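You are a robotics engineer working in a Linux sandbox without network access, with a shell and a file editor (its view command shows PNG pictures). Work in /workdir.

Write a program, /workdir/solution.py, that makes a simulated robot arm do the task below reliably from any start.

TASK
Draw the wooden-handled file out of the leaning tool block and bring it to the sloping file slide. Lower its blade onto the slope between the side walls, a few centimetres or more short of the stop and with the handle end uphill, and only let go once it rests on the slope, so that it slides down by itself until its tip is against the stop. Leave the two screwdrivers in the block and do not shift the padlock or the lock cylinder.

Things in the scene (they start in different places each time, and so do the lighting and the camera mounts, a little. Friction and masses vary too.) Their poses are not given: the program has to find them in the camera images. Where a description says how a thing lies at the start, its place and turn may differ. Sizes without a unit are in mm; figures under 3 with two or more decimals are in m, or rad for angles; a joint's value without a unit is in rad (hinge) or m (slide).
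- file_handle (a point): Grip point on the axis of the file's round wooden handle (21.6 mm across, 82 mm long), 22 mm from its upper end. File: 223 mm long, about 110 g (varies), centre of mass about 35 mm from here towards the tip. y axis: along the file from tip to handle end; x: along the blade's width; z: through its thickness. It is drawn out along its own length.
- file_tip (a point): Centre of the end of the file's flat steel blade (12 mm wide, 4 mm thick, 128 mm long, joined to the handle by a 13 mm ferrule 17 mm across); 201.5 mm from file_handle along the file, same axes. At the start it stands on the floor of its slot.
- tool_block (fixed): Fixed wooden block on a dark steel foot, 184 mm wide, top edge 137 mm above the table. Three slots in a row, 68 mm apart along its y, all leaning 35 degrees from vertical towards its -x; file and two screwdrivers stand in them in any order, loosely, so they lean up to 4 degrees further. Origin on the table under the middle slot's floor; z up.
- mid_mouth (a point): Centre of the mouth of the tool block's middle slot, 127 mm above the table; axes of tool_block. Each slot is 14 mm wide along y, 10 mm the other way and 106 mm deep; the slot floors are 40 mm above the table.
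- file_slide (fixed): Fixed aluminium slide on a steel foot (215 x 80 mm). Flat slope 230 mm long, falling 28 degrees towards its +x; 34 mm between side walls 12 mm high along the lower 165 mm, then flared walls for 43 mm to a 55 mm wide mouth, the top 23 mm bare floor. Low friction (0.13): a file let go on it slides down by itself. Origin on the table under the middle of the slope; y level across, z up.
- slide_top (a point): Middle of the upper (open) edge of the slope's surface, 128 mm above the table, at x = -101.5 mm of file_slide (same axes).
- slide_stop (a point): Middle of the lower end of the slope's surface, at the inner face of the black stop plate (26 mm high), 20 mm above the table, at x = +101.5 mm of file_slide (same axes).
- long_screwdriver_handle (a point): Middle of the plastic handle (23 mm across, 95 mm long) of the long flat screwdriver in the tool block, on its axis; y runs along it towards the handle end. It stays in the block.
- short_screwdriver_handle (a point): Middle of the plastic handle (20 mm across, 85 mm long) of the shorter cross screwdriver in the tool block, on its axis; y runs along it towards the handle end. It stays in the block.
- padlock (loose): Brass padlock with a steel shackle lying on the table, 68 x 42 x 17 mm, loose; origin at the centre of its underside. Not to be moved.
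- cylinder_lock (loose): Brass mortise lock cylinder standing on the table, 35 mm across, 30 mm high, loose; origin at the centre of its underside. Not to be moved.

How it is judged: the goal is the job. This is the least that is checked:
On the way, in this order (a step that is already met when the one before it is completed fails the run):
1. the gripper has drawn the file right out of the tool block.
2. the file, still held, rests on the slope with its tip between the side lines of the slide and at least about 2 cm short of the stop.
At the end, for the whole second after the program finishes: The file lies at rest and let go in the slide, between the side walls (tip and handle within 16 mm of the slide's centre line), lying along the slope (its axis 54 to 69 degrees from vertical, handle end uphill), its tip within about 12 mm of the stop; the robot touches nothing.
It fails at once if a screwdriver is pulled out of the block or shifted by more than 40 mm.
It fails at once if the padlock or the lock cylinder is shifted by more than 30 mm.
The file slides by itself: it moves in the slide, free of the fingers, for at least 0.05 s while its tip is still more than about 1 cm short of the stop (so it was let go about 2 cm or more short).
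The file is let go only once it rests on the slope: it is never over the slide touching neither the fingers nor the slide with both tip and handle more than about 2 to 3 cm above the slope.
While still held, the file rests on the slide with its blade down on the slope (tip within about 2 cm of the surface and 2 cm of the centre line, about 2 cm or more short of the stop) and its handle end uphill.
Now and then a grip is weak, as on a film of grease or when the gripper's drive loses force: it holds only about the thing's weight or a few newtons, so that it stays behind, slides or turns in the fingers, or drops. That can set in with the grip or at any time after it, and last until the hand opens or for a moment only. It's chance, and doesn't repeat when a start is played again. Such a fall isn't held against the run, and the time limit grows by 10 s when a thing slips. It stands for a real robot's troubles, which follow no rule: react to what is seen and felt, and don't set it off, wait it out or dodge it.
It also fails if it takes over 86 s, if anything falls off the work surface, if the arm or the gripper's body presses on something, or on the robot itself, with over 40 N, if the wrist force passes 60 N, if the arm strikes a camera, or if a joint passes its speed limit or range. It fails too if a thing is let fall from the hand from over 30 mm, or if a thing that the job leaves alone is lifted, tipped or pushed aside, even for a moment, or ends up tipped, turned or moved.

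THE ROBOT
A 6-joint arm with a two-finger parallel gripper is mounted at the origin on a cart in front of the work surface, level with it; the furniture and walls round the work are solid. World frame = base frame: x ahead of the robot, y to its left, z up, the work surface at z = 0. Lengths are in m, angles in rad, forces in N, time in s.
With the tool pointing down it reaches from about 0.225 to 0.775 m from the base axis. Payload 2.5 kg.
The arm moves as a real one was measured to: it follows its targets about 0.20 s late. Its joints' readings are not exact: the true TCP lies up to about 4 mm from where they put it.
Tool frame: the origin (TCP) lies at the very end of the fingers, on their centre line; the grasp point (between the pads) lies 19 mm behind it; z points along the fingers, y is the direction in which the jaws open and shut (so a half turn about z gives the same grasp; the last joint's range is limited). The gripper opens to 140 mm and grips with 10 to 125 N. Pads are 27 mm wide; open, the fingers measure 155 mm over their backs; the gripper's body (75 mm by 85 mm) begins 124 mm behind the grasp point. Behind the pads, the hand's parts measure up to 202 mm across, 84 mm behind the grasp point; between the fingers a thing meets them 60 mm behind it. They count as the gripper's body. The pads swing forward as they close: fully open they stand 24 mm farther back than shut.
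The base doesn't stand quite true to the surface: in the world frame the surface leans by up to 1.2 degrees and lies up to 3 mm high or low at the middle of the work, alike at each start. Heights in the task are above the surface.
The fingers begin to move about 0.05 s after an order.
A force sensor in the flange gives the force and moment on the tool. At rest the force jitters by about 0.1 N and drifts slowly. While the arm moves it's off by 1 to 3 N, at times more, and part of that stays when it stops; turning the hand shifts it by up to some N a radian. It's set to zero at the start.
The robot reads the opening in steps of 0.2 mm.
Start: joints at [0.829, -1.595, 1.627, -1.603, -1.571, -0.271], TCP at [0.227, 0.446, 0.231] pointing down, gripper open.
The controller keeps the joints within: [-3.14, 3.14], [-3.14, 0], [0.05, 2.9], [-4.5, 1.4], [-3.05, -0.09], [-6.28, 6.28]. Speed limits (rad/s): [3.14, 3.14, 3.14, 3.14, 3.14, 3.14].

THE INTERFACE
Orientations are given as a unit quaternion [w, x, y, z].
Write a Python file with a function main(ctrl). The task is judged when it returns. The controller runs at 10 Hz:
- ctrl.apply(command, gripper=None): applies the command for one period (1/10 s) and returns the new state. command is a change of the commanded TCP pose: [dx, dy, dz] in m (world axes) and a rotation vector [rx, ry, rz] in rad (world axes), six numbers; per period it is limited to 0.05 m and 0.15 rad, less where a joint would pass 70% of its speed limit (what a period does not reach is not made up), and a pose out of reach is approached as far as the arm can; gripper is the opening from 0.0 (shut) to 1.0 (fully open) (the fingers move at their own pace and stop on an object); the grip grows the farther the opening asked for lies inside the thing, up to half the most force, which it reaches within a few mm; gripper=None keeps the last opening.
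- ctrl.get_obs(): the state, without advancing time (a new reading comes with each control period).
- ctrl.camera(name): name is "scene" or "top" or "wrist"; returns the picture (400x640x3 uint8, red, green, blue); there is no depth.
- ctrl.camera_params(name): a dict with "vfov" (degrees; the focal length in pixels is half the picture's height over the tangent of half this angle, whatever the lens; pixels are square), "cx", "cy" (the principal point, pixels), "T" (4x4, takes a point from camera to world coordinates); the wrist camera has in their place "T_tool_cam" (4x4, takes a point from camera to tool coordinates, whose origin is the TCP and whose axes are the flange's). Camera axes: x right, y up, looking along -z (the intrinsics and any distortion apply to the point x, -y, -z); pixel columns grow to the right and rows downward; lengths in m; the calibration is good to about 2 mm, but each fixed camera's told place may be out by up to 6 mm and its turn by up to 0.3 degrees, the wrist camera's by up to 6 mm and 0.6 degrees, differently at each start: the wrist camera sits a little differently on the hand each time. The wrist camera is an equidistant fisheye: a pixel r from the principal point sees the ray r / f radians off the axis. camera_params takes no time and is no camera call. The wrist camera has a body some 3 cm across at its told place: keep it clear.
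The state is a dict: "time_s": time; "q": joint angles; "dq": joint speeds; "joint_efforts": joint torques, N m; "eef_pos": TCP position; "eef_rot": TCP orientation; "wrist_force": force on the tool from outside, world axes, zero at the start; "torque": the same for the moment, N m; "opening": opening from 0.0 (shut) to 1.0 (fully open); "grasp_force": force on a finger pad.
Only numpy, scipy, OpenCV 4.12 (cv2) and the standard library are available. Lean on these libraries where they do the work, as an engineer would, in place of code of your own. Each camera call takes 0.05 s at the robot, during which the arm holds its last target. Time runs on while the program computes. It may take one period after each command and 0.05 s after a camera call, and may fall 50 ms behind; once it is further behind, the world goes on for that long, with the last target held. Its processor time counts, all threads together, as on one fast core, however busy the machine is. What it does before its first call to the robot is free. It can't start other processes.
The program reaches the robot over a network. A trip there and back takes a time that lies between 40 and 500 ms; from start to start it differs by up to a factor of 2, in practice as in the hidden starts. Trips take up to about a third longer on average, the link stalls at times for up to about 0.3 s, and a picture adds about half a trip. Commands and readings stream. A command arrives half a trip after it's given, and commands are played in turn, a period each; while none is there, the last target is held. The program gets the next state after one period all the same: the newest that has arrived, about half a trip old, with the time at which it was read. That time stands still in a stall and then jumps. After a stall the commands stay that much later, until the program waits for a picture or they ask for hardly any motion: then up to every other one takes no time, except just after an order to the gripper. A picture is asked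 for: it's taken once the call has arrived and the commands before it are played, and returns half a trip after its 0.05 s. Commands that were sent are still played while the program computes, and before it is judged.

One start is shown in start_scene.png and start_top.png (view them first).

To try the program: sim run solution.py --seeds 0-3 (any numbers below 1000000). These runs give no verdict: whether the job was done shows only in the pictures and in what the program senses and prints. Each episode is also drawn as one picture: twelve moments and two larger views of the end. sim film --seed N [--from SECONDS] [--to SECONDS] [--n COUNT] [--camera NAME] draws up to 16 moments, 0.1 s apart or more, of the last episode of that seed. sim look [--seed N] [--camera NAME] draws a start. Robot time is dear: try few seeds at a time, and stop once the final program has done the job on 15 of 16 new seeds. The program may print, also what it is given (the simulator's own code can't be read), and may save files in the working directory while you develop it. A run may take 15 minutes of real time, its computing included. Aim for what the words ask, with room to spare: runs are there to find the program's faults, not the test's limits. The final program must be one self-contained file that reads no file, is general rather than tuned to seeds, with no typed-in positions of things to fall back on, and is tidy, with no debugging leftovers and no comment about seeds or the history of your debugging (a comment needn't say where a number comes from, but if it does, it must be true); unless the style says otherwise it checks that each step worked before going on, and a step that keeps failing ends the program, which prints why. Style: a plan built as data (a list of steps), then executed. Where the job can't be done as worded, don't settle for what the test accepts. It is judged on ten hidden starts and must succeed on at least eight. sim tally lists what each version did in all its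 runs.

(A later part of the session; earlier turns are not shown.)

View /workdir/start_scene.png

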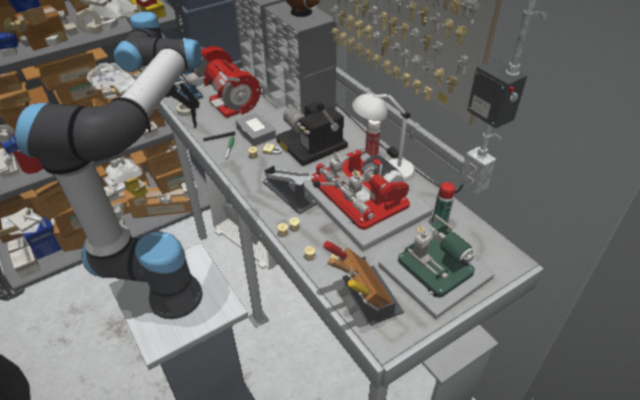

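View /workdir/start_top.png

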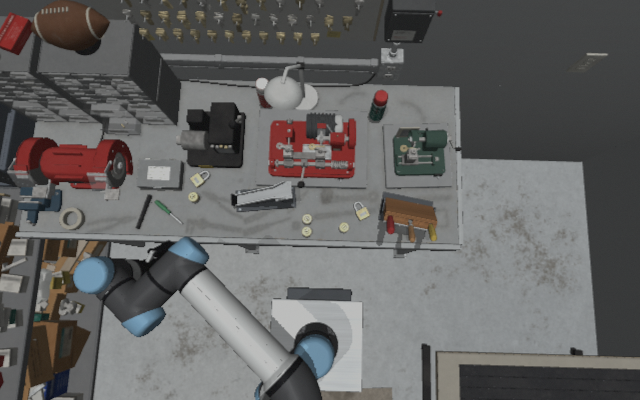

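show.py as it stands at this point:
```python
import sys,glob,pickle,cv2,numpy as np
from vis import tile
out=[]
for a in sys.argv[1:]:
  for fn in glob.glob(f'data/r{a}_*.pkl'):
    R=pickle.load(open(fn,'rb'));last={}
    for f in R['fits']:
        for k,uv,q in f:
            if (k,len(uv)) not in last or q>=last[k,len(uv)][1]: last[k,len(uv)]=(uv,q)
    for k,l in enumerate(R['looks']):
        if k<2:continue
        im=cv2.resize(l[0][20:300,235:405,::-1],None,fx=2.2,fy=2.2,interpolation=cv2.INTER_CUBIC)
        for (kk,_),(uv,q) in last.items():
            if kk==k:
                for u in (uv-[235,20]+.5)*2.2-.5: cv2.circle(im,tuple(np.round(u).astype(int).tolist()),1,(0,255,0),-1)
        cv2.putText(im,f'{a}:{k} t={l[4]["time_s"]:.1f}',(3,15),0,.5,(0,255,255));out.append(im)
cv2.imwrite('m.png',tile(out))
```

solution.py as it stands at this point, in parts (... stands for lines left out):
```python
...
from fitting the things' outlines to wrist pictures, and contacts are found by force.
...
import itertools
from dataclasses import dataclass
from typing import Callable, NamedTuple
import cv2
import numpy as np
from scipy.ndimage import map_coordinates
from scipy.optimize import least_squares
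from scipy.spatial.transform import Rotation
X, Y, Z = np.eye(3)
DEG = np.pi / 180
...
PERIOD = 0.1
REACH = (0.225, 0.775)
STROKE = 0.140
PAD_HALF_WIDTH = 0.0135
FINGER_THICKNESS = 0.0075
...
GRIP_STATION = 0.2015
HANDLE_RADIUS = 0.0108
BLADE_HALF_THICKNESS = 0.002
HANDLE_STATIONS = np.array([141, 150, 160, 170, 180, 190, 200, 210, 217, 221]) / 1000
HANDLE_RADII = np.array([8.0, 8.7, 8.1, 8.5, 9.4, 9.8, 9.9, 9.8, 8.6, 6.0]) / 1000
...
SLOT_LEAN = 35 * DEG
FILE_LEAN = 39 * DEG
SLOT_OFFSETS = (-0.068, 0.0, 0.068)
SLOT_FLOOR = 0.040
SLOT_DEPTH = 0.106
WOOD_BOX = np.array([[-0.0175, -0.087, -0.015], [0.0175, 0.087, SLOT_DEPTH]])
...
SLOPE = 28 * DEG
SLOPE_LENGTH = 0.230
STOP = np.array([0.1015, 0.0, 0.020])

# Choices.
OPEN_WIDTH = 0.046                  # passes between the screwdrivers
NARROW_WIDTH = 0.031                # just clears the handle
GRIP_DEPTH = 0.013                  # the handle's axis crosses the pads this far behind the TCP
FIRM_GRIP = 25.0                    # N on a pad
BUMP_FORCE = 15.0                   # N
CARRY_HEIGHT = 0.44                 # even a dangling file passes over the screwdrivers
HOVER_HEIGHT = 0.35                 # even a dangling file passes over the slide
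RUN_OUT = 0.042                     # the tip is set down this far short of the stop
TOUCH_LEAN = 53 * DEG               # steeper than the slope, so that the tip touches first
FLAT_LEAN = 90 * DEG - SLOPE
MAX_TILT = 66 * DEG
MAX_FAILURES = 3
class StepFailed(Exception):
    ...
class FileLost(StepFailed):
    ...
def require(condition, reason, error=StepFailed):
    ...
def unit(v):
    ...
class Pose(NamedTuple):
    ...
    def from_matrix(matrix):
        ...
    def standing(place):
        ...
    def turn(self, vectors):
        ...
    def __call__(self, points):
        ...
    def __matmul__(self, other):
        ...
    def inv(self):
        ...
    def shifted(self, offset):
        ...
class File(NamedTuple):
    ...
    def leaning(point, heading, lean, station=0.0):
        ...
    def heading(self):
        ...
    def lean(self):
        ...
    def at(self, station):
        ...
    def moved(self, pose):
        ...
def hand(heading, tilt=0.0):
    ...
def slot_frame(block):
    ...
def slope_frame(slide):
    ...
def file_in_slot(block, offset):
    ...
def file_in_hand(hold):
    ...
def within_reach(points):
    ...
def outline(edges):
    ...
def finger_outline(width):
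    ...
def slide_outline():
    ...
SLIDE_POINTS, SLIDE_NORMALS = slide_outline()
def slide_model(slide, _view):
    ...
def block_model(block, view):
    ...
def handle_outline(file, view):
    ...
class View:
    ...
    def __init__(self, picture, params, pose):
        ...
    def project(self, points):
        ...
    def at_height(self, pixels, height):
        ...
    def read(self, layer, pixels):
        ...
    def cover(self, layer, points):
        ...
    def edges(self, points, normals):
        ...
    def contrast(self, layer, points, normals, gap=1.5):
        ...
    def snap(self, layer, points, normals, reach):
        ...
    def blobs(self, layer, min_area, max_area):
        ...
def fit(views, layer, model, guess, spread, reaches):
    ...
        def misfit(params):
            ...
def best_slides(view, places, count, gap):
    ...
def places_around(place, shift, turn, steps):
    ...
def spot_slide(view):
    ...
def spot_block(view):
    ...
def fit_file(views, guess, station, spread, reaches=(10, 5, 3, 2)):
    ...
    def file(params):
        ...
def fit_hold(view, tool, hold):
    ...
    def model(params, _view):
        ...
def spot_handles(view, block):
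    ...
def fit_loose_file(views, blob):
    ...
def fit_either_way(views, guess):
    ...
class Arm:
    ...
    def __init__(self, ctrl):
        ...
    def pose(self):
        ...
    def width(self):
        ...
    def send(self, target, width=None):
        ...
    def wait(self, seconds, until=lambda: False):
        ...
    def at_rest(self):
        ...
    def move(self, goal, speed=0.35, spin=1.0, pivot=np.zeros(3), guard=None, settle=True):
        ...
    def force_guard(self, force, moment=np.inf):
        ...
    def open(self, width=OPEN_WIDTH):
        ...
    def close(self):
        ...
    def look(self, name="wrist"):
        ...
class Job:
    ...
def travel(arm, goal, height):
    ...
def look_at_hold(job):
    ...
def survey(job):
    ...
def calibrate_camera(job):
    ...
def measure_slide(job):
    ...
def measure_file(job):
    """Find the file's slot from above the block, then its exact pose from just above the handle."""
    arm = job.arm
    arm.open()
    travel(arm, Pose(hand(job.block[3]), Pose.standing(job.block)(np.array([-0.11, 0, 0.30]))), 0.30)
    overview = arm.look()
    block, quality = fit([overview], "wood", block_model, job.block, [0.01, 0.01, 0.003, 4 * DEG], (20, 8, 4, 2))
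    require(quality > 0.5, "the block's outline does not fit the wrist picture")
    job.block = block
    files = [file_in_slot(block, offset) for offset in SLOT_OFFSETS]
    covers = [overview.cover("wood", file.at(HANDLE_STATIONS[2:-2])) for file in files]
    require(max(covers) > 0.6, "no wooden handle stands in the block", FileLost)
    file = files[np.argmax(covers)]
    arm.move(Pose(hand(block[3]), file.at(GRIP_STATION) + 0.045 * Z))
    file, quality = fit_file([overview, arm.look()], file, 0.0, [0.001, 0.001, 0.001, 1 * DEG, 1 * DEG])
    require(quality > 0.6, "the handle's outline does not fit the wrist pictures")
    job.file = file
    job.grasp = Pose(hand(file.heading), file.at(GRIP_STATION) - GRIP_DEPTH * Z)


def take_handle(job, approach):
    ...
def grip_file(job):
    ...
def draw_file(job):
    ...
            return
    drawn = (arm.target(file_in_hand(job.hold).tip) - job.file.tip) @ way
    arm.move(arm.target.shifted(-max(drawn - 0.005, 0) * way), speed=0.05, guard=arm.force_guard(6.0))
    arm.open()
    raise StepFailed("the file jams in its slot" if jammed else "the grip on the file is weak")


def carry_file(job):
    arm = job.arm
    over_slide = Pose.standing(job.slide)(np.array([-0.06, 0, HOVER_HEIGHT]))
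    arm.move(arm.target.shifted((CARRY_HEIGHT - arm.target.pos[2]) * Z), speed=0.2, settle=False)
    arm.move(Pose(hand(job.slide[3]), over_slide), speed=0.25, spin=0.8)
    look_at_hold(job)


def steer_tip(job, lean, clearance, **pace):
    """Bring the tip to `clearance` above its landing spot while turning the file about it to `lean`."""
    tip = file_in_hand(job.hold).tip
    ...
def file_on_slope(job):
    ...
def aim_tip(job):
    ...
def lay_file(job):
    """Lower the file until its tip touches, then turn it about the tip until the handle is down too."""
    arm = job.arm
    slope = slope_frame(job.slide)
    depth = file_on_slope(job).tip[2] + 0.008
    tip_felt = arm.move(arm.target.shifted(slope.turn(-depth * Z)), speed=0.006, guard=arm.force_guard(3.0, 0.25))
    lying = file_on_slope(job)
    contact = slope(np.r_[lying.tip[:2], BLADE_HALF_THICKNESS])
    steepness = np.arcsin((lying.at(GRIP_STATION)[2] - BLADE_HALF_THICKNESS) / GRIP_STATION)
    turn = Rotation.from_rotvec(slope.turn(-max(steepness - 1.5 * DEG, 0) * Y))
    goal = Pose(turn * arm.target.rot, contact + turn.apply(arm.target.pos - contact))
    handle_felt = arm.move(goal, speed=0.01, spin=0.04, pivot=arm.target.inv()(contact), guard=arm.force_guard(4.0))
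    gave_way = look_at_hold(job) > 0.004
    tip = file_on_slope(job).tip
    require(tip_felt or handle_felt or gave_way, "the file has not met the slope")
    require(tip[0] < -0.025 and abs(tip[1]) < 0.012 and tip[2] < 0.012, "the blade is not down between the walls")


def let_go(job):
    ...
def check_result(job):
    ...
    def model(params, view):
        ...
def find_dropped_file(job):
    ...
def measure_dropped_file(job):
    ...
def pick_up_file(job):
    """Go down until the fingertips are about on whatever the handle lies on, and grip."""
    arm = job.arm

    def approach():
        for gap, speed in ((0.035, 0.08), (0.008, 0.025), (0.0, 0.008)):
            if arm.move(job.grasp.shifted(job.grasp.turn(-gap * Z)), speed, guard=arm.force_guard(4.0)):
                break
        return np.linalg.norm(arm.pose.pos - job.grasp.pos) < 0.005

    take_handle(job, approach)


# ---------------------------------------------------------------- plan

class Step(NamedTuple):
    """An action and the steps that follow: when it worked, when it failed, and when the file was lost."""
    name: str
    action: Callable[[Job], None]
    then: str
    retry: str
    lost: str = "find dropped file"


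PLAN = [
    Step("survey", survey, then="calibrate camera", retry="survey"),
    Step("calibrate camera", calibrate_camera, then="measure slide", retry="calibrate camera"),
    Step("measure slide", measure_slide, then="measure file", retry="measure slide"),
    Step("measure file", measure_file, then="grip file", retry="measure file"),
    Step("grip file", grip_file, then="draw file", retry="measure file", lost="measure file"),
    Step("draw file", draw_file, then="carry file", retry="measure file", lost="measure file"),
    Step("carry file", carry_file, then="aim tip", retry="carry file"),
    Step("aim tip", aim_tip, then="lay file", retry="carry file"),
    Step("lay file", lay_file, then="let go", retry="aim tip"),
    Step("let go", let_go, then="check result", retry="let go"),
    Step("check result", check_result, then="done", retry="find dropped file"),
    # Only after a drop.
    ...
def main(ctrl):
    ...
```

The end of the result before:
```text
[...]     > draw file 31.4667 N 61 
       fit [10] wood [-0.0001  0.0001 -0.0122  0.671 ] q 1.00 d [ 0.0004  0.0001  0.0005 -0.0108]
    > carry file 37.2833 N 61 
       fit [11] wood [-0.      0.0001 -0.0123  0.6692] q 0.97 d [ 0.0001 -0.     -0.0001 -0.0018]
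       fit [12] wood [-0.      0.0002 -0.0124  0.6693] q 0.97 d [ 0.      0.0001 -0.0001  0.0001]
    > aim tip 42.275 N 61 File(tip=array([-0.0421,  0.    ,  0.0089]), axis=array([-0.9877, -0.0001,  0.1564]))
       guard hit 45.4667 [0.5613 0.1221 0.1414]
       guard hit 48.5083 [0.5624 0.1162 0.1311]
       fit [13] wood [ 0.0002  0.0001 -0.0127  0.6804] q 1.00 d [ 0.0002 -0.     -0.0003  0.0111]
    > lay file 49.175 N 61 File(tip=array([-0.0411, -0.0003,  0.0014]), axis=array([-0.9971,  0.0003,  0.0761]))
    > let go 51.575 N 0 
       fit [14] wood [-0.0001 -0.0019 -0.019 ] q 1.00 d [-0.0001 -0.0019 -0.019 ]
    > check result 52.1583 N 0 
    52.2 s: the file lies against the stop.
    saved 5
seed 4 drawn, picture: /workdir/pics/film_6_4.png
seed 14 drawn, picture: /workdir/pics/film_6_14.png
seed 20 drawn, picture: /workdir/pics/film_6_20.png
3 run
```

```bash
cd /workdir; python3 show.py 4; python3 -c "
import pickle,glob,numpy as np
np.set_printoptions(precision=3,suppress=True,linewidth=200)
R=pickle.load(open(glob.glob('data/r3_*')[0],'rb'))
z=None
for o,p in R['log']:
    if 29.4<o['time_s']<36:
        z=z or o;print(round(o['time_s'],2),o['wrist_force']-z['wrist_force'],o['torque']-z['torque'],round(o['opening']*140,1))
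"; sim film --seed 4 --from 33.9 --to 35.6 --n 12 --camera wrist
```

View /workdir/m.png

```text
29.44 [0. 0. 0.] [0. 0. 0.] 18.7
29.53 [-0.359 -0.427  0.097] [ 0.002  0.006 -0.009] 18.7
29.65 [-0.436 -0.119 -0.277] [ 0.001  0.004 -0.007] 18.7
29.74 [-0.563 -0.54  -0.118] [ 0.    -0.008 -0.003] 18.7
29.83 [-0.174 -0.46  -0.241] [-0.006 -0.005  0.011] 18.7
29.95 [-0.395 -0.607 -0.016] [ 0.001  0.01  -0.005] 18.7
30.03 [-0.245 -0.518 -0.014] [0.003 0.001 0.007] 18.7
30.14 [-0.467 -0.145  0.488] [ 0.188 -0.011  0.006] 18.7
30.24 [0.148 0.199 0.9  ] [ 0.382 -0.044  0.005] 18.7
30.35 [-0.104  0.312  1.293] [ 0.575 -0.052  0.013] 18.7
30.44 [0.123 0.357 1.778] [ 0.75  -0.081  0.014] 18.7
30.54 [-0.256  0.685  2.04 ] [ 0.907 -0.098 -0.008] 18.7
30.64 [0.013 1.305 1.4  ] [ 0.955 -0.165 -0.025] 18.7
30.74 [-0.087  0.961  1.073] [ 0.72  -0.089 -0.   ] 18.7
30.84 [-0.141  0.562  0.912] [ 0.535 -0.081 -0.009] 18.7
30.95 [0.161 0.554 0.605] [ 0.434 -0.095 -0.027] 18.7
31.03 [-0.144  0.123  0.476] [ 0.408 -0.093 -0.026] 18.7
31.14 [-0.361  0.278  0.652] [ 0.37  -0.07  -0.029] 18.7
31.23 [-0.263  0.138  0.631] [ 0.332 -0.083 -0.027] 18.7
31.34 [ 0.022 -0.143  0.664] [ 0.317 -0.083 -0.031] 18.7
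31.42 [-0.008 -0.3    0.652] [ 0.307 -0.079 -0.025] 18.7
31.55 [-0.303 -0.46   0.71 ] [ 0.287 -0.069 -0.022] 18.7
31.65 [-0.379 -0.025  1.043] [ 0.279 -0.076 -0.029] 18.7
31.74 [-0.392  0.004  0.823] [ 0.279 -0.067 -0.027] 18.7
31.84 [-0.062 -0.404  0.708] [ 0.271 -0.066 -0.025] 18.7
31.94 [-0.059 -0.267  0.842] [ 0.252 -0.073 -0.025] 18.7
32.04 [-0.172 -0.318  0.937] [ 0.255 -0.063 -0.017] 18.7
32.15 [-0.383 -0.29   0.257] [ 0.24  -0.051 -0.016] 18.7
32.23 [-0.285 -0.338  0.618] [ 0.237 -0.049 -0.025] 18.7
32.34 [-0.045  0.229  0.513] [ 0.241 -0.062 -0.009] 18.7
32.42 [-0.291 -0.191  0.398] [ 0.227 -0.063 -0.023] 18.7
32.52 [-0.336  0.022  0.183] [ 0.221 -0.06  -0.034] 18.7
32.63 [-0.243  0.103  0.533] [ 0.207 -0.064 -0.015] 18.7
32.74 [0.005 0.026 0.863] [ 0.196 -0.056 -0.027] 18.7
32.85 [-0.455 -0.056  0.769] [ 0.197 -0.062 -0.029] 18.7
32.93 [-0.396 -0.523  0.532] [ 0.176 -0.058 -0.026] 18.7
33.02 [-0.181 -0.218  0.503] [ 0.168 -0.042 -0.023] 18.7
33.12 [-0.542  0.586  2.86 ] [0.656 0.006 0.029] 18.7
33.24 [-0.416  1.5    5.228] [1.322 0.004 0.052] 18.7
33.34 [-0.518  2.378  7.613] [ 1.903 -0.023  0.085] 18.7
33.42 [-0.411  3.003  8.879] [ 2.419 -0.049  0.103] 18.7
33.54 [-0.62   3.488 11.694] [ 3.02  -0.065  0.126] 18.7
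33.64 [0.36  3.532 8.495] [ 2.686 -0.214  0.028] 18.7
33.72 [1.067 3.202 5.207] [ 1.992 -0.443 -0.099] 18.7
33.83 [0.416 1.789 2.758] [ 1.126 -0.25  -0.05 ] 18.7
33.84 [0.64  1.928 2.619] [ 1.106 -0.255 -0.053] 18.7
33.84 [0.64  1.928 2.619] [ 1.106 -0.255 -0.053] 18.7
34.14 [0.416 1.004 1.843] [ 0.767 -0.17  -0.04 ] 18.7
34.58 [0.362 1.369 1.996] [ 0.807 -0.161 -0.035] 18.7
34.68 [0.383 1.302 2.008] [ 0.811 -0.168 -0.034] 18.7
34.76 [0.334 1.187 1.829] [ 0.807 -0.156 -0.029] 18.7
34.88 [-0.136 -0.682  0.725] [-0.054  0.012 -0.011] 30.6
34.98 [-0.054 -0.777  0.528] [-0.046 -0.005 -0.013] 31.0
35.07 [-0.205 -0.592  0.633] [-0.052  0.019 -0.003] 31.0
35.19 [-0.026 -0.686  0.613] [-0.046  0.007  0.004] 31.0
35.27 [-0.218 -0.78   0.579] [-0.045  0.005 -0.015] 31.0
35.38 [-0.121 -0.517  0.708] [-0.032  0.002 -0.007] 31.0
35.48 [-0.192 -0.697  0.662] [-0.05   0.005 -0.001] 31.0
35.59 [-0.098 -0.759  0.105] [-0.058  0.01  -0.013] 31.0
35.66 [-0.279 -0.346  0.19 ] [-0.072  0.02  -0.002] 31.0
35.79 [ 0.283 -0.371 -0.13 ] [-0.062  0.022 -0.004] 31.0
35.87 [-0.444 -0.946  0.118] [-0.045  0.015 -0.003] 31.0
35.98 [ 0.027 -1.143  0.311] [-0.042  0.004 -0.   ] 31.0
picture: /workdir/pics/part_0_4.png
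```

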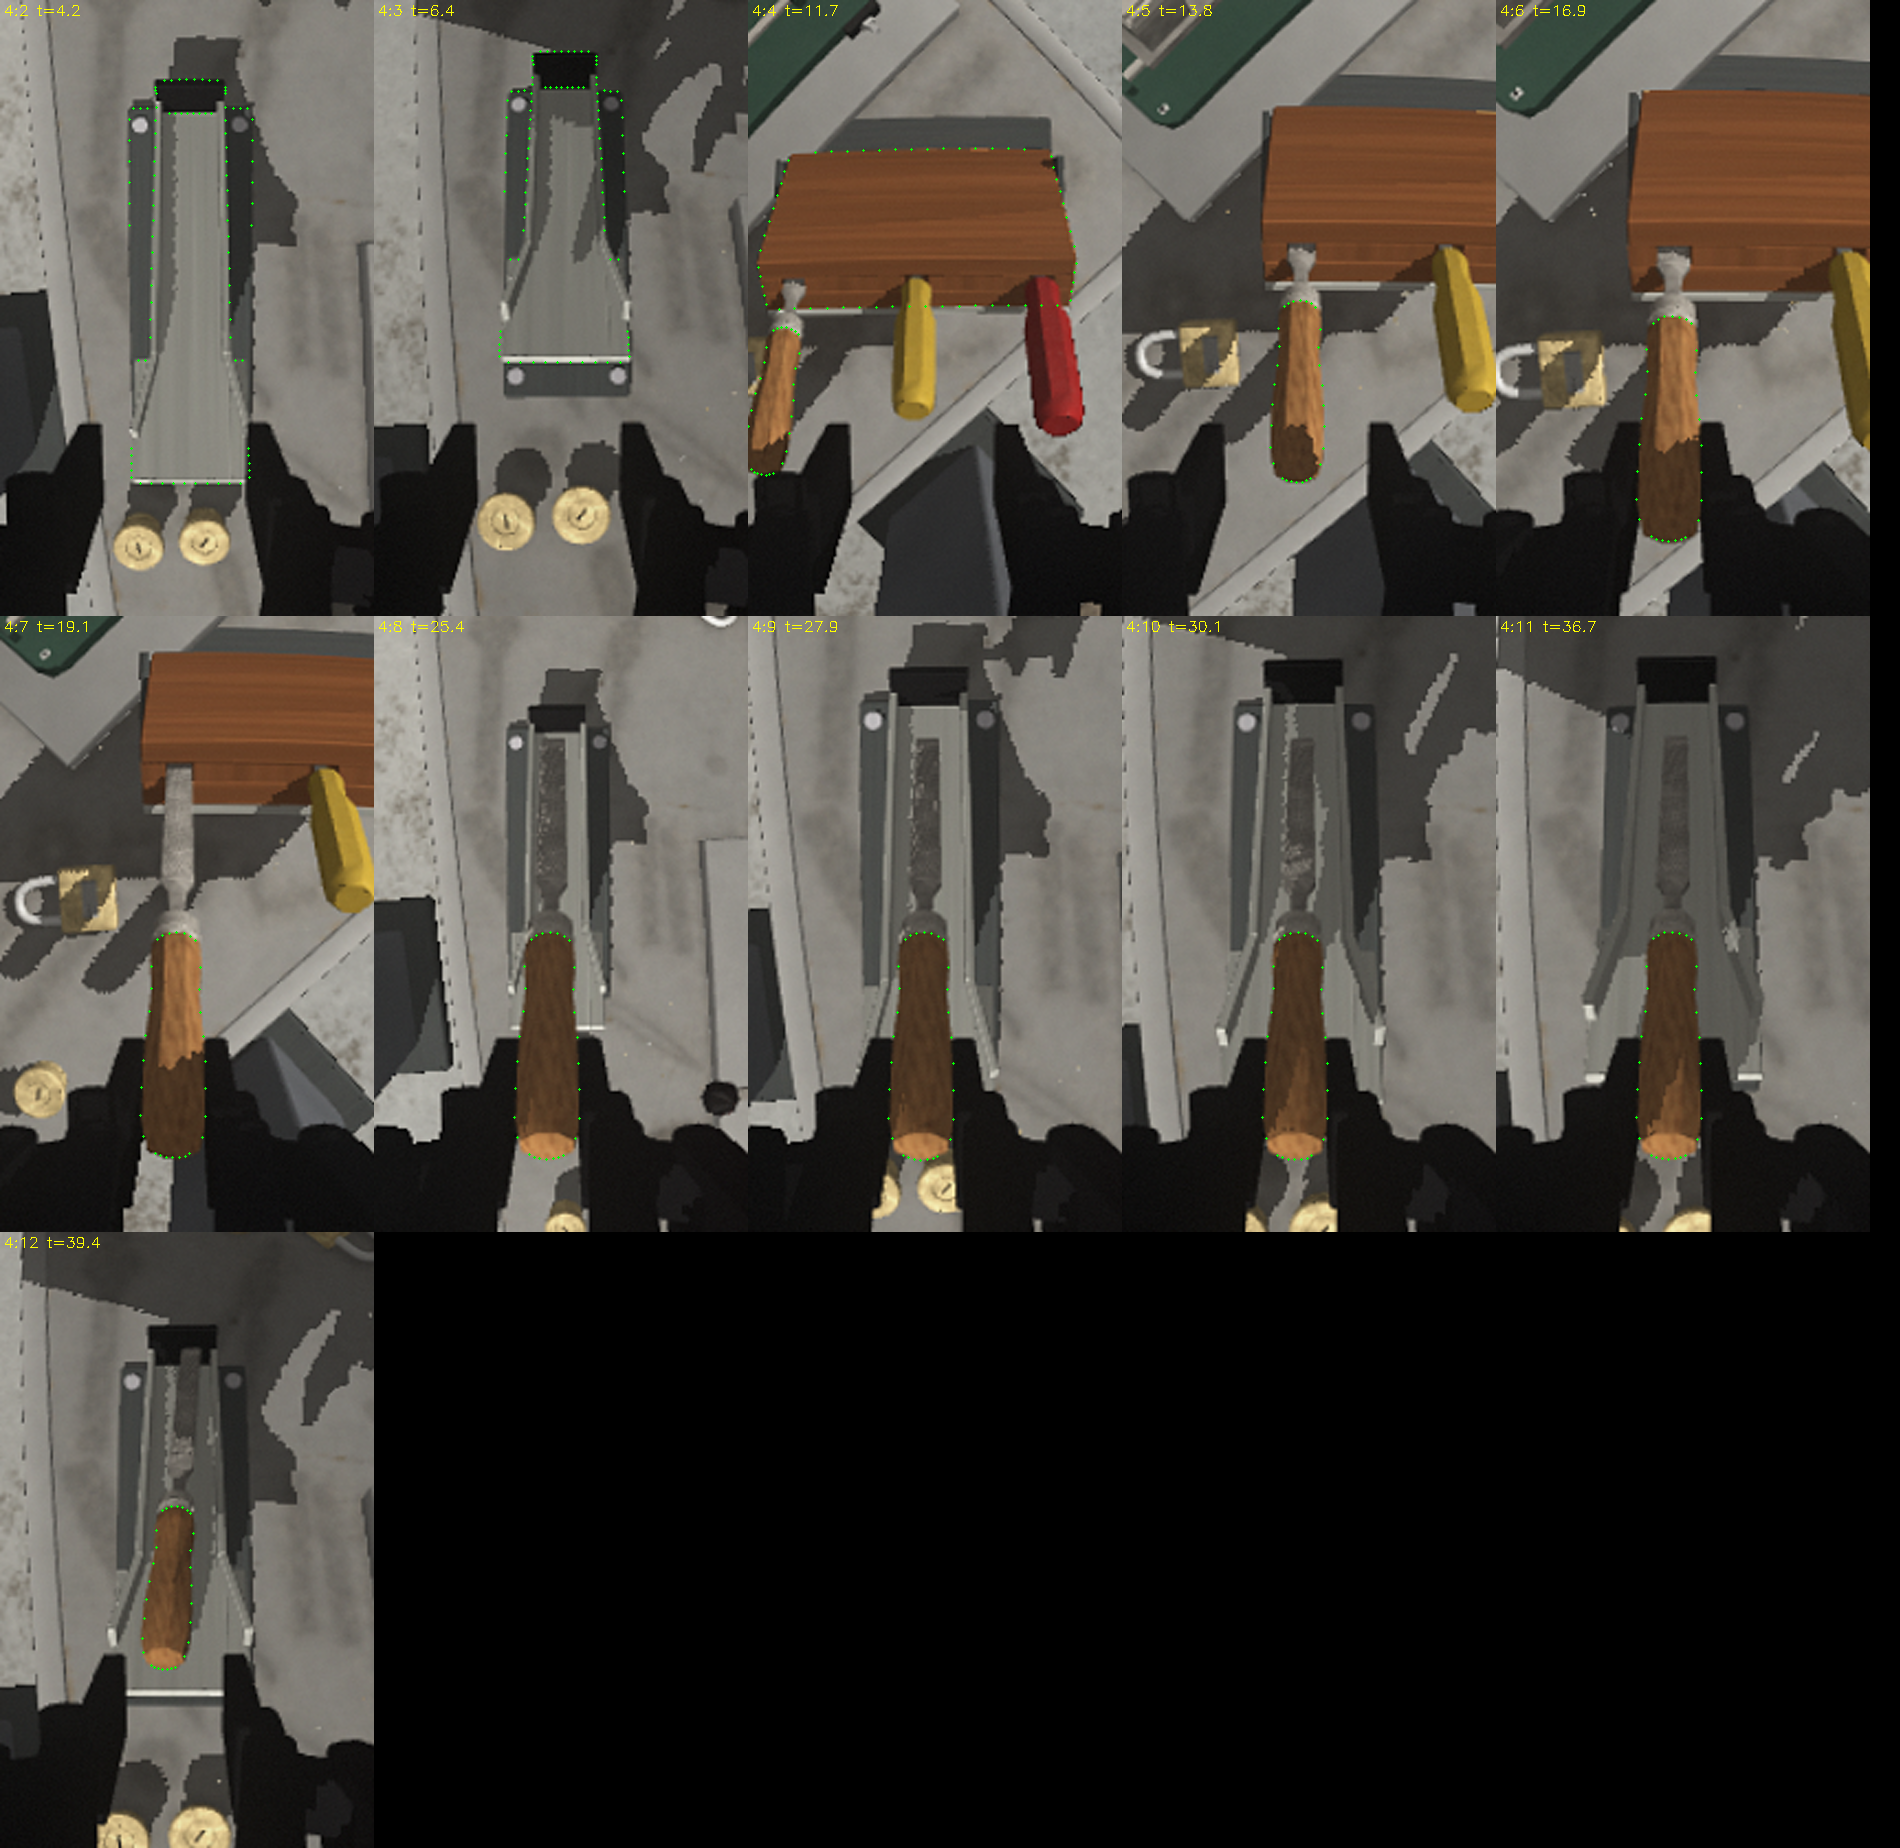

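```bash
cd /workdir; cat > fault.py <<'E'

_s2=Arm.send;_done=[False]
def send2(self,target,width=None):
    _s2(self,target,width)
    if not _done[0] and _CUR[0]==FAULT[1] and self.state['time_s']-_CUR[1]>FAULT[2]:
        _done[0]=True;print('INJECT',FAULT,self.state['time_s'],self.target.pos)
        if FAULT[0]=='drop':
            _s2(self,target,.024)
            for i in range(4):_s2(self,target)
            _s2(self,target,0)
        else:
            w=.0195
            while w<.023:
                _s2(self,target,w)
                for i in range(5):_s2(self,target)
                f=self.state['grasp_force'];print('   slack',w,f)
                if f<FAULT[3]:break
                w+=max((f-FAULT[3])/30000,.00004)
            if FAULT[0]=='moment':
                for i in range(5):_s2(self,target)
                _s2(self,target,0)
Arm.send=send2
E
mk(){ (cat solution.py wrap.py; echo "FAULT=$1"; cat fault.py) > dev.py; }
mk "('loose','carry file',2.0,1.8)"; sim run dev.py --seeds 1 | tail -n +12
mk "('drop','carry file',2.2)"; sim run dev.py --seeds 3 | tail -n +12
```

```text
       fit [4, 5] wood [ 0.5109 -0.338   0.0464 -0.5738  0.6831] q 1.00 d [-0.0002 -0.0001  0.0073 -0.0064  0.0024]
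    > measure file 13.7167 N 0 
       fit [6] wood [-0.0002  0.     -0.0126  0.6796] q 1.00 d [-0.0001  0.0001  0.0002 -0.0032]
    > grip file 16.9 N 61 
       fit [7] wood [-0.0002  0.     -0.0126  0.6766] q 1.00 d [-0.     -0.     -0.     -0.0031]
    > draw file 19.9667 N 61 
    INJECT ('loose', 'carry file', 2.0, 1.8) 22.0417 [ 0.3901 -0.1045  0.409 ]
       slack 0.0195 32.40054126930772
       slack 0.020520018042310257 15.74124276638031
       slack 0.020984726134522933 8.492368161678314
       slack 0.021207805073245545 5.171615928411484
       slack 0.02132019227085926 3.5803168639540672
       slack 0.021379536166324396 2.6946834102272987
       slack 0.021419536166324395 2.116626352071762
       slack 0.021459536166324393 1.5210702829062939
       fit [8] wood [ 0.0002 -0.0002 -0.0055  0.6762] q 0.43 d [ 0.0003 -0.0002  0.0072 -0.0004]
       fit [8] wood [-0.0008  0.0001 -0.0163  0.0999] q 1.00 d [-0.0004  0.0001  0.0017  0.0126]
       fit [8] wood [-0.0008  0.0002 -0.0163  0.0999] q 1.00 d [0.0005 0.0002 0.0037 0.0126]
       fit [8] wood [-0.0015  0.0001 -0.0147  0.1054] q 1.00 d [-0.0006  0.0001  0.0003  0.0182]
       fit [8] wood [-0.0005  0.0002 -0.0169  0.0977] q 1.00 d [-0.0005  0.0002  0.0041  0.0105]
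    > carry file 30.025 N 1 
       fit [9] wood [-0.0007  0.0001 -0.0158  0.0965] q 0.93 d [ 0.0001 -0.0001  0.0005 -0.0033]
       fit [10] wood [-0.0013  0.0002 -0.0157  0.0872] q 1.00 d [-0.0006  0.0001  0.0001 -0.0094]
    > aim tip 36.6583 N 1 File(tip=array([-0.0423, -0.0001,  0.0064]), axis=array([-0.9862, -0.0001,  0.1658]))
       guard hit 42.0667 [0.496  0.1242 0.1338]
       fit [11] wood [-0.0009  0.0001 -0.0153  0.1764] q 1.00 d [ 0.0004 -0.0001  0.0004  0.0893]
    > lay file 42.6417 N 2 File(tip=array([-0.0398, -0.0003,  0.0111]), axis=array([-0.9993,  0.0005,  0.0385]))
    > let go 44.9583 N 0 
       fit [12] wood [0.0005 0.0005 0.006 ] q 1.00 d [0.0005 0.0005 0.006 ]
    > check result 45.5167 N 0 
    45.5 s: the file lies against the stop.
    saved 6
seed 1 drawn, picture: /workdir/pics/film_7_1.png
1 run
       fit [4, 5] wood [ 0.541  -0.3126  0.0472 -0.8661  0.6793] q 0.98 d [-0.0004 -0.      0.0078 -0.0021 -0.0014]
    > measure file 13.425 N 0 
       fit [6] wood [ 0.0001  0.     -0.0122  0.6755] q 1.00 d [ 0.0002  0.      0.0006 -0.0035]
    > grip file 16.3917 N 61 
       fit [7] wood [ 0.0004 -0.     -0.0078  0.6753] q 1.00 d [ 0.0003 -0.      0.0044 -0.0001]
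    > draw file 19.325 N 64 
    INJECT ('drop', 'carry file', 2.2) 21.5417 [ 0.4311 -0.0533  0.409 ]
    > carry file 22.4417 N 0 
    22.4 s: 'carry file' failed: the file has left the fingers
       fit [8, 9] wood [0.3485 0.493  0.1378 1.7171 1.5713] q 0.30 d [-0.0005 -0.0025 -0.0022  0.0581  0.0005]
       fit [8, 9] wood [ 0.3491  0.4936  0.1392 -1.4514  1.5754] q 0.28 d [ 0.0001 -0.0019 -0.0008  0.0312  0.0046]
    > find dropped file 33.5333 N 0 
    33.5 s: 'find dropped file' failed: the file is nowhere to be seen on the bench
       fit [12] wood [ 0.488  -0.3548 -0.0016 -0.859 ] q 0.95 d [-0.0001  0.      0.0008  0.0051]
    > measure file 36.1083 N 0 
    36.1 s: 'measure file' failed: no wooden handle stands in the block
    > find dropped file 44.5417 N 0 
    44.5 s: 'find dropped file' failed: the file is nowhere to be seen on the bench
       fit [16] wood [ 0.4881 -0.355  -0.0016 -0.8612] q 0.93 d [ 0.0001 -0.0001  0.     -0.0023]
    > measure file 47.1083 N 0 
    47.1 s: 'measure file' failed: no wooden handle stands in the block
    > find dropped file 55.225 N 0 
    55.2 s: 'find dropped file' failed: the file is nowhere to be seen on the bench
    Giving up: 'find dropped file' keeps failing.
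    saved 7
seed 3 drawn, picture: /workdir/pics/film_8_3.png
1 run
```

```bash
cd /workdir; sim film --seed 3 --from 21.5 --to 23.5 --n 12 --camera top; python3 -c "
import pickle,glob,numpy as np,cv2
R=pickle.load(open(glob.glob('data/r7_*')[0],'rb'))
c=[R['looks'][k][0][...,::-1] for k in (8,9,10,11)]
cv2.imwrite('m2.png',np.vstack([np.hstack(c[:2]),np.hstack(c[2:])]))"; python3 show.py 6
```

View /workdir/m2.png

View /workdir/pics/film_7_1.png

```text
picture: /workdir/pics/part_1_3.png
```

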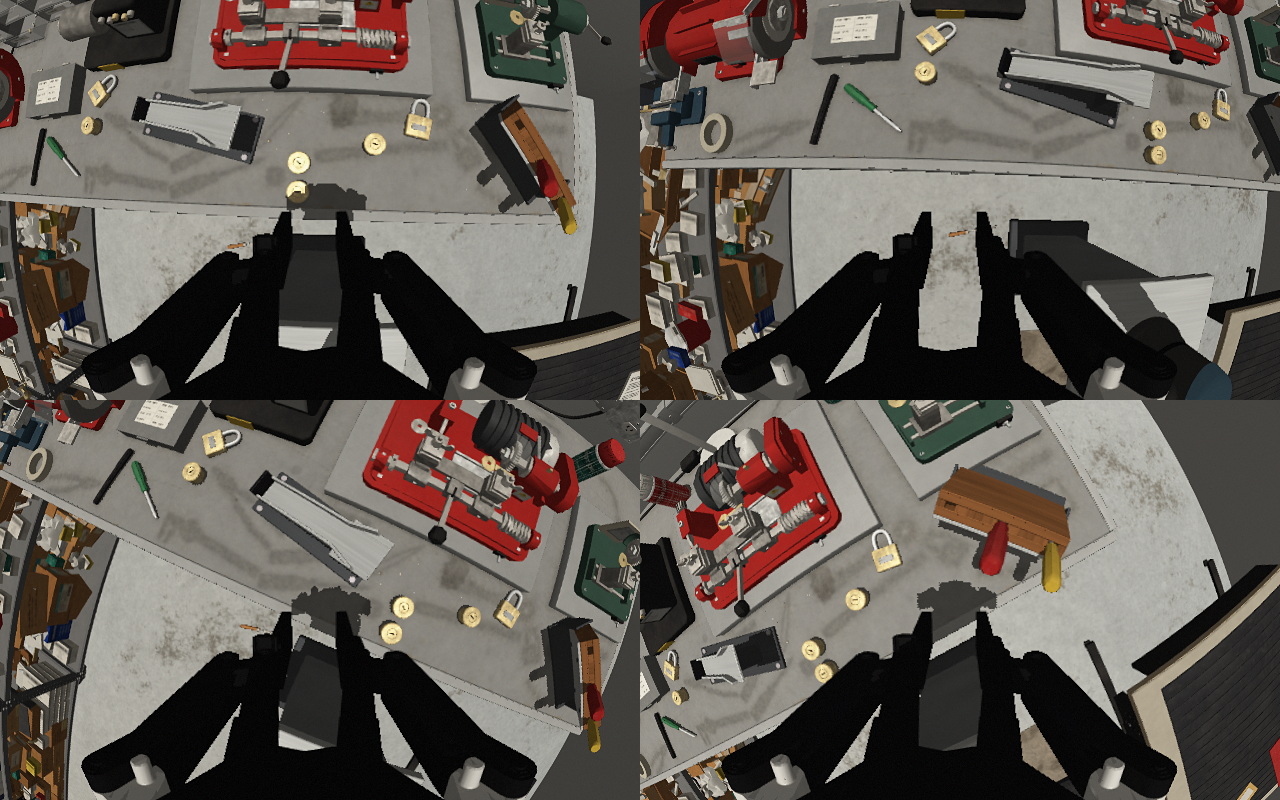

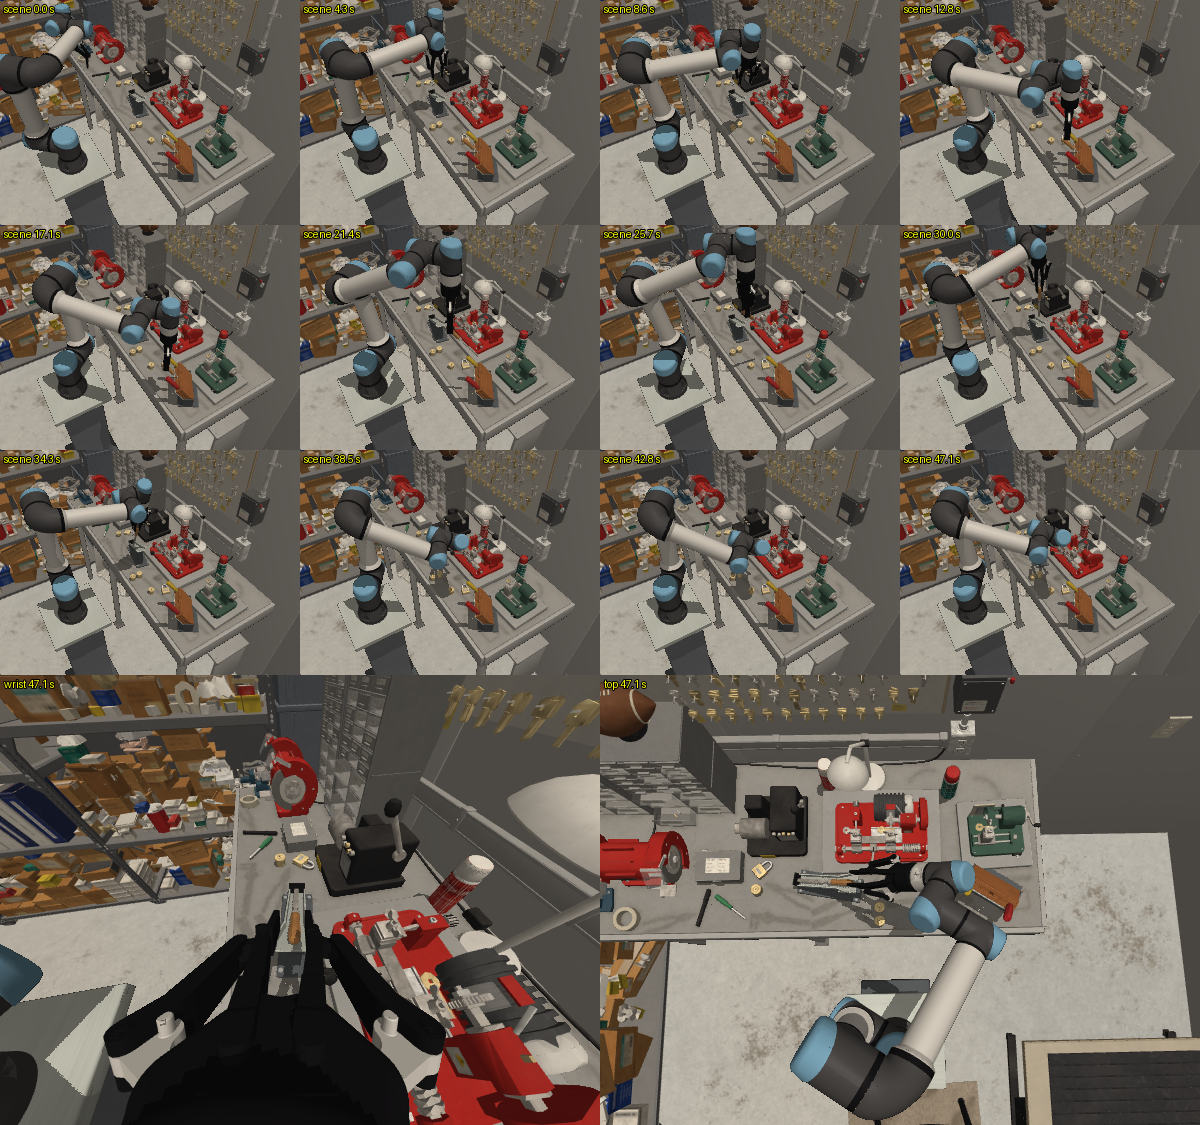

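```bash
cd /workdir; python3 - <<'E'
s=open('solution.py').read()
def rep(a,b):
    global s
    assert s.count(a)==1,a
    s=s.replace(a,b)
rep("CARRY_HEIGHT = 0.44                 # even a dangling file passes over the screwdrivers","CLEAR_HEIGHT = 0.39                 # the file's tip passes over the screwdrivers")
rep('''def carry_file(job):
    arm = job.arm
    over_slide = Pose.standing(job.slide)(np.array([-0.06, 0, HOVER_HEIGHT]))
    arm.move(arm.target.shifted((CARRY_HEIGHT - arm.target.pos[2]) * Z), speed=0.2, settle=False)
    arm.move(Pose(hand(job.slide[3]), over_slide), speed=0.25, spin=0.8)
''','''def leave_block(job):
    """Lift the file over the screwdrivers and get it away from the bench's edge, pointing at the slide."""
    arm = job.arm
    between = job.block[:2] + 0.45 * (job.slide[:2] - job.block[:2])
    arm.move(arm.target.shifted((CLEAR_HEIGHT - arm.target.pos[2]) * Z), speed=0.2, settle=False)
    arm.move(Pose(hand(job.slide[3]), np.r_[between, CLEAR_HEIGHT - 0.02]), speed=0.25, spin=1.3, settle=False)


def carry_file(job):
    arm = job.arm
    over_slide = Pose.standing(job.slide)(np.array([-0.06, 0, HOVER_HEIGHT]))
    if arm.target.pos[2] < HOVER_HEIGHT - 0.01:
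        arm.move(arm.target.shifted((HOVER_HEIGHT - arm.target.pos[2]) * Z), speed=0.2, settle=False)
    arm.move(Pose(hand(job.slide[3]), over_slide), speed=0.25)
''')
rep('''draw_file, then="carry file", retry="measure file", lost="measure file"),
''','''draw_file, then="leave block", retry="measure file", lost="measure file"),
    Step("leave block", leave_block, then="carry file", retry="leave block"),
''')
rep("tip[2] < 0.012,","tip[2] < 0.016,")
rep("[0.001, 0.001, 0.001, 1 * DEG, 1 * DEG]","[0.001, 0.001, 0.004, 1 * DEG, 1 * DEG]")
open('solution.py','w').write(s)
E
mk(){ (cat solution.py wrap.py; echo "FAULT=$1"; cat fault.py) > dev.py; }
mk "('drop','leave block',2.6)"; sim run dev.py --seeds 3,6 | grep -v "fit \[[0-7]\]"
```

```text
seed 3: ran (61.79 s, 0.12 s of it while the program computed)
  peaks (forces smoothed over 0.04 s; joint_speed as a share of its limit): {'wrist_N': 30.88, 'joint_speed': 0.37}
  printed:
    > survey 0.4417 N 0 
    > calibrate camera 1.1333 N 0 
       fit [2, 3] light [ 0.4948  0.2219 -0.0063  1.3263] q 0.97 d [-0.0009 -0.0008 -0.0063 -0.0176]
    > measure slide 6.2417 N 0 
       fit [4, 5] wood [ 0.5411 -0.3126  0.0471 -0.8653  0.6796] q 0.98 d [-0.0003  0.      0.0078 -0.0012 -0.0011]
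    > measure file 13.425 N 0 
    > grip file 16.3917 N 29 
    > draw file 19.325 N 28 
    INJECT ('drop', 'leave block', 2.6) 21.9333 [ 0.4852 -0.0997  0.3714]
    > leave block 22.8167 N 0 
    22.8 s: 'leave block' failed: the file has left the fingers
       fit [8, 9] wood [ 0.4311 -0.1149  0.0117 -2.3744  1.2436] q 0.85 d [ 0.      0.0006  0.0017  0.0546 -0.0654]
       fit [8, 9] wood [ 0.4317 -0.1148  0.0101  0.7426  1.7197] q 1.00 d [ 0.0007  0.0006  0.0001  0.0301 -0.1129]
    > find dropped file 28.675 N 0 
       fit [10, 11] wood [ 0.4301 -0.1156  0.0143  0.7332  1.7181] q 1.00 d [-0.0016 -0.0008  0.0042 -0.0094 -0.0016]
       fit [10, 11] wood [ 0.4294 -0.1158  0.0112 -2.4114  1.3012] q 0.75 d [-0.0023 -0.001   0.001  -0.0125 -0.1207]
    > measure dropped file 34.9917 N 0 
       guard hit 40.175 [ 0.4162 -0.1283  0.0021]
       fit [12] wood [-0.0001 -0.0001 -0.0097  1.5702] q 0.93 d [-0.      0.0008 -0.001  -0.0005]
    > pick up file 41.3667 N 63 
       fit [13] wood [ 0.0002  0.0002 -0.0103  1.5709] q 0.87 d [ 0.0002  0.0003 -0.0006  0.0007]
    > carry file 46.2667 N 61 
       fit [14] wood [ 0.0002  0.     -0.0101  1.5792] q 0.93 d [ 0.     -0.0002  0.0002  0.0083]
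       fit [15] wood [ 0.0002 -0.     -0.0101  1.5851] q 0.97 d [-0.     -0.0001 -0.      0.0059]
    > aim tip 51.15 N 61 File(tip=array([-0.0418,  0.    ,  0.0103]), axis=array([-0.9886,  0.0001,  0.1503]))
       guard hit 53.4333 [0.4704 0.1235 0.1487]
       guard hit 57.25 [0.4684 0.1137 0.1322]
       fit [16] wood [ 0.0001  0.     -0.0098  1.5932] q 0.87 d [-0.0001  0.0001  0.0002  0.0081]
    > lay file 57.7167 N 62 File(tip=array([-0.0415, -0.0009,  0.0066]), axis=array([-0.9992,  0.0014,  0.0398]))
    > let go 59.8167 N 0 
       fit [17] wood [-0.002  -0.003  -0.0172] q 0.90 d [-0.002  -0.003  -0.0172]
    > check result 60.275 N 0 
    60.3 s: the file lies against the stop.
    saved 9
seed 6: ran (65.86 s, 0.2 s of it while the program computed)
  peaks (forces smoothed over 0.04 s; joint_speed as a share of its limit): {'wrist_N': 18.06, 'joint_speed': 0.35}
  printed:
    > survey 0.4833 N 0 
    > calibrate camera 1.3833 N 0 
       fit [2, 3] light [ 0.5117  0.2598 -0.0075  1.5707] q 0.97 d [-0.0003 -0.0008 -0.0075 -0.0001]
    > measure slide 6.525 N 0 
       fit [4, 5] wood [ 0.5599 -0.3294  0.0459 -0.7994  0.6765] q 1.00 d [-0.0003  0.0001  0.0059 -0.0068 -0.0042]
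    > measure file 14.2083 N 0 
    > grip file 17.4333 N 61 
    > draw file 20.5667 N 61 
    INJECT ('drop', 'leave block', 2.6) 23.25 [ 0.501  -0.0994  0.3721]
    > leave block 24.2667 N 0 
    24.3 s: 'leave block' failed: the file has left the fingers
       fit [8, 9] wood [ 0.459  -0.0614  0.0051  1.3755  1.5275] q 1.00 d [ 0.0001 -0.0001 -0.0049 -0.0097  0.2185]
       fit [8, 9] wood [ 0.4591 -0.0613  0.008  -1.7387  1.3661] q 0.88 d [ 0.0002  0.     -0.002   0.0177 -0.4665]
    > find dropped file 30.8417 N 0 
       fit [10, 11] wood [ 0.4577 -0.0627  0.0082  1.374   1.4889] q 0.98 d [-0.0012 -0.0013  0.0031 -0.0015 -0.0386]
       fit [10, 11] wood [ 0.4576 -0.0624  0.0076 -1.7754  1.671 ] q 0.83 d [-0.0013 -0.001   0.0026 -0.0093  0.0569]
    > measure dropped file 38.05 N 0 
       fit [12] wood [ 0.0005  0.0002 -0.0088  1.6371] q 0.87 d [0.0003 0.0009 0.0001 0.066 ]
    > pick up file 44.475 N 63 
       fit [13] wood [ 0.0003  0.0001 -0.008   1.642 ] q 0.83 d [-0.0001 -0.      0.0008  0.0049]
    > carry file 49.5917 N 61 
       fit [14] wood [ 0.0002  0.0002 -0.0082  1.6432] q 0.90 d [-0.0001  0.     -0.0002  0.0012]
       fit [15] wood [ 0.0003  0.0002 -0.0083  1.645 ] q 0.90 d [ 0.     -0.     -0.0001  0.0018]
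    > aim tip 54.75 N 61 File(tip=array([-0.0418,  0.0002,  0.0093]), axis=array([-0.988 , -0.0002,  0.1547]))
       guard hit 57.35 [0.5116 0.1586 0.1482]
       guard hit 60.95 [0.5118 0.1494 0.1334]
       fit [16] wood [-0.     -0.     -0.0073  1.6553] q 0.93 d [-0.0003 -0.0002  0.001   0.0104]
    > lay file 61.475 N 61 File(tip=array([-0.0417, -0.0002,  0.0035]), axis=array([-0.9985,  0.0006,  0.0546]))
    > let go 63.7833 N 0 
       fit [17] wood [-0.0021 -0.0001 -0.0038] q 0.97 d [-0.0021 -0.0001 -0.0038]
    > check result 64.325 N 0 
    64.3 s: the file lies against the stop.
    saved 8
seed 3 drawn, picture: /workdir/pics/film_10_3.png
seed 6 drawn, picture: /workdir/pics/film_10_6.png
2 run
```

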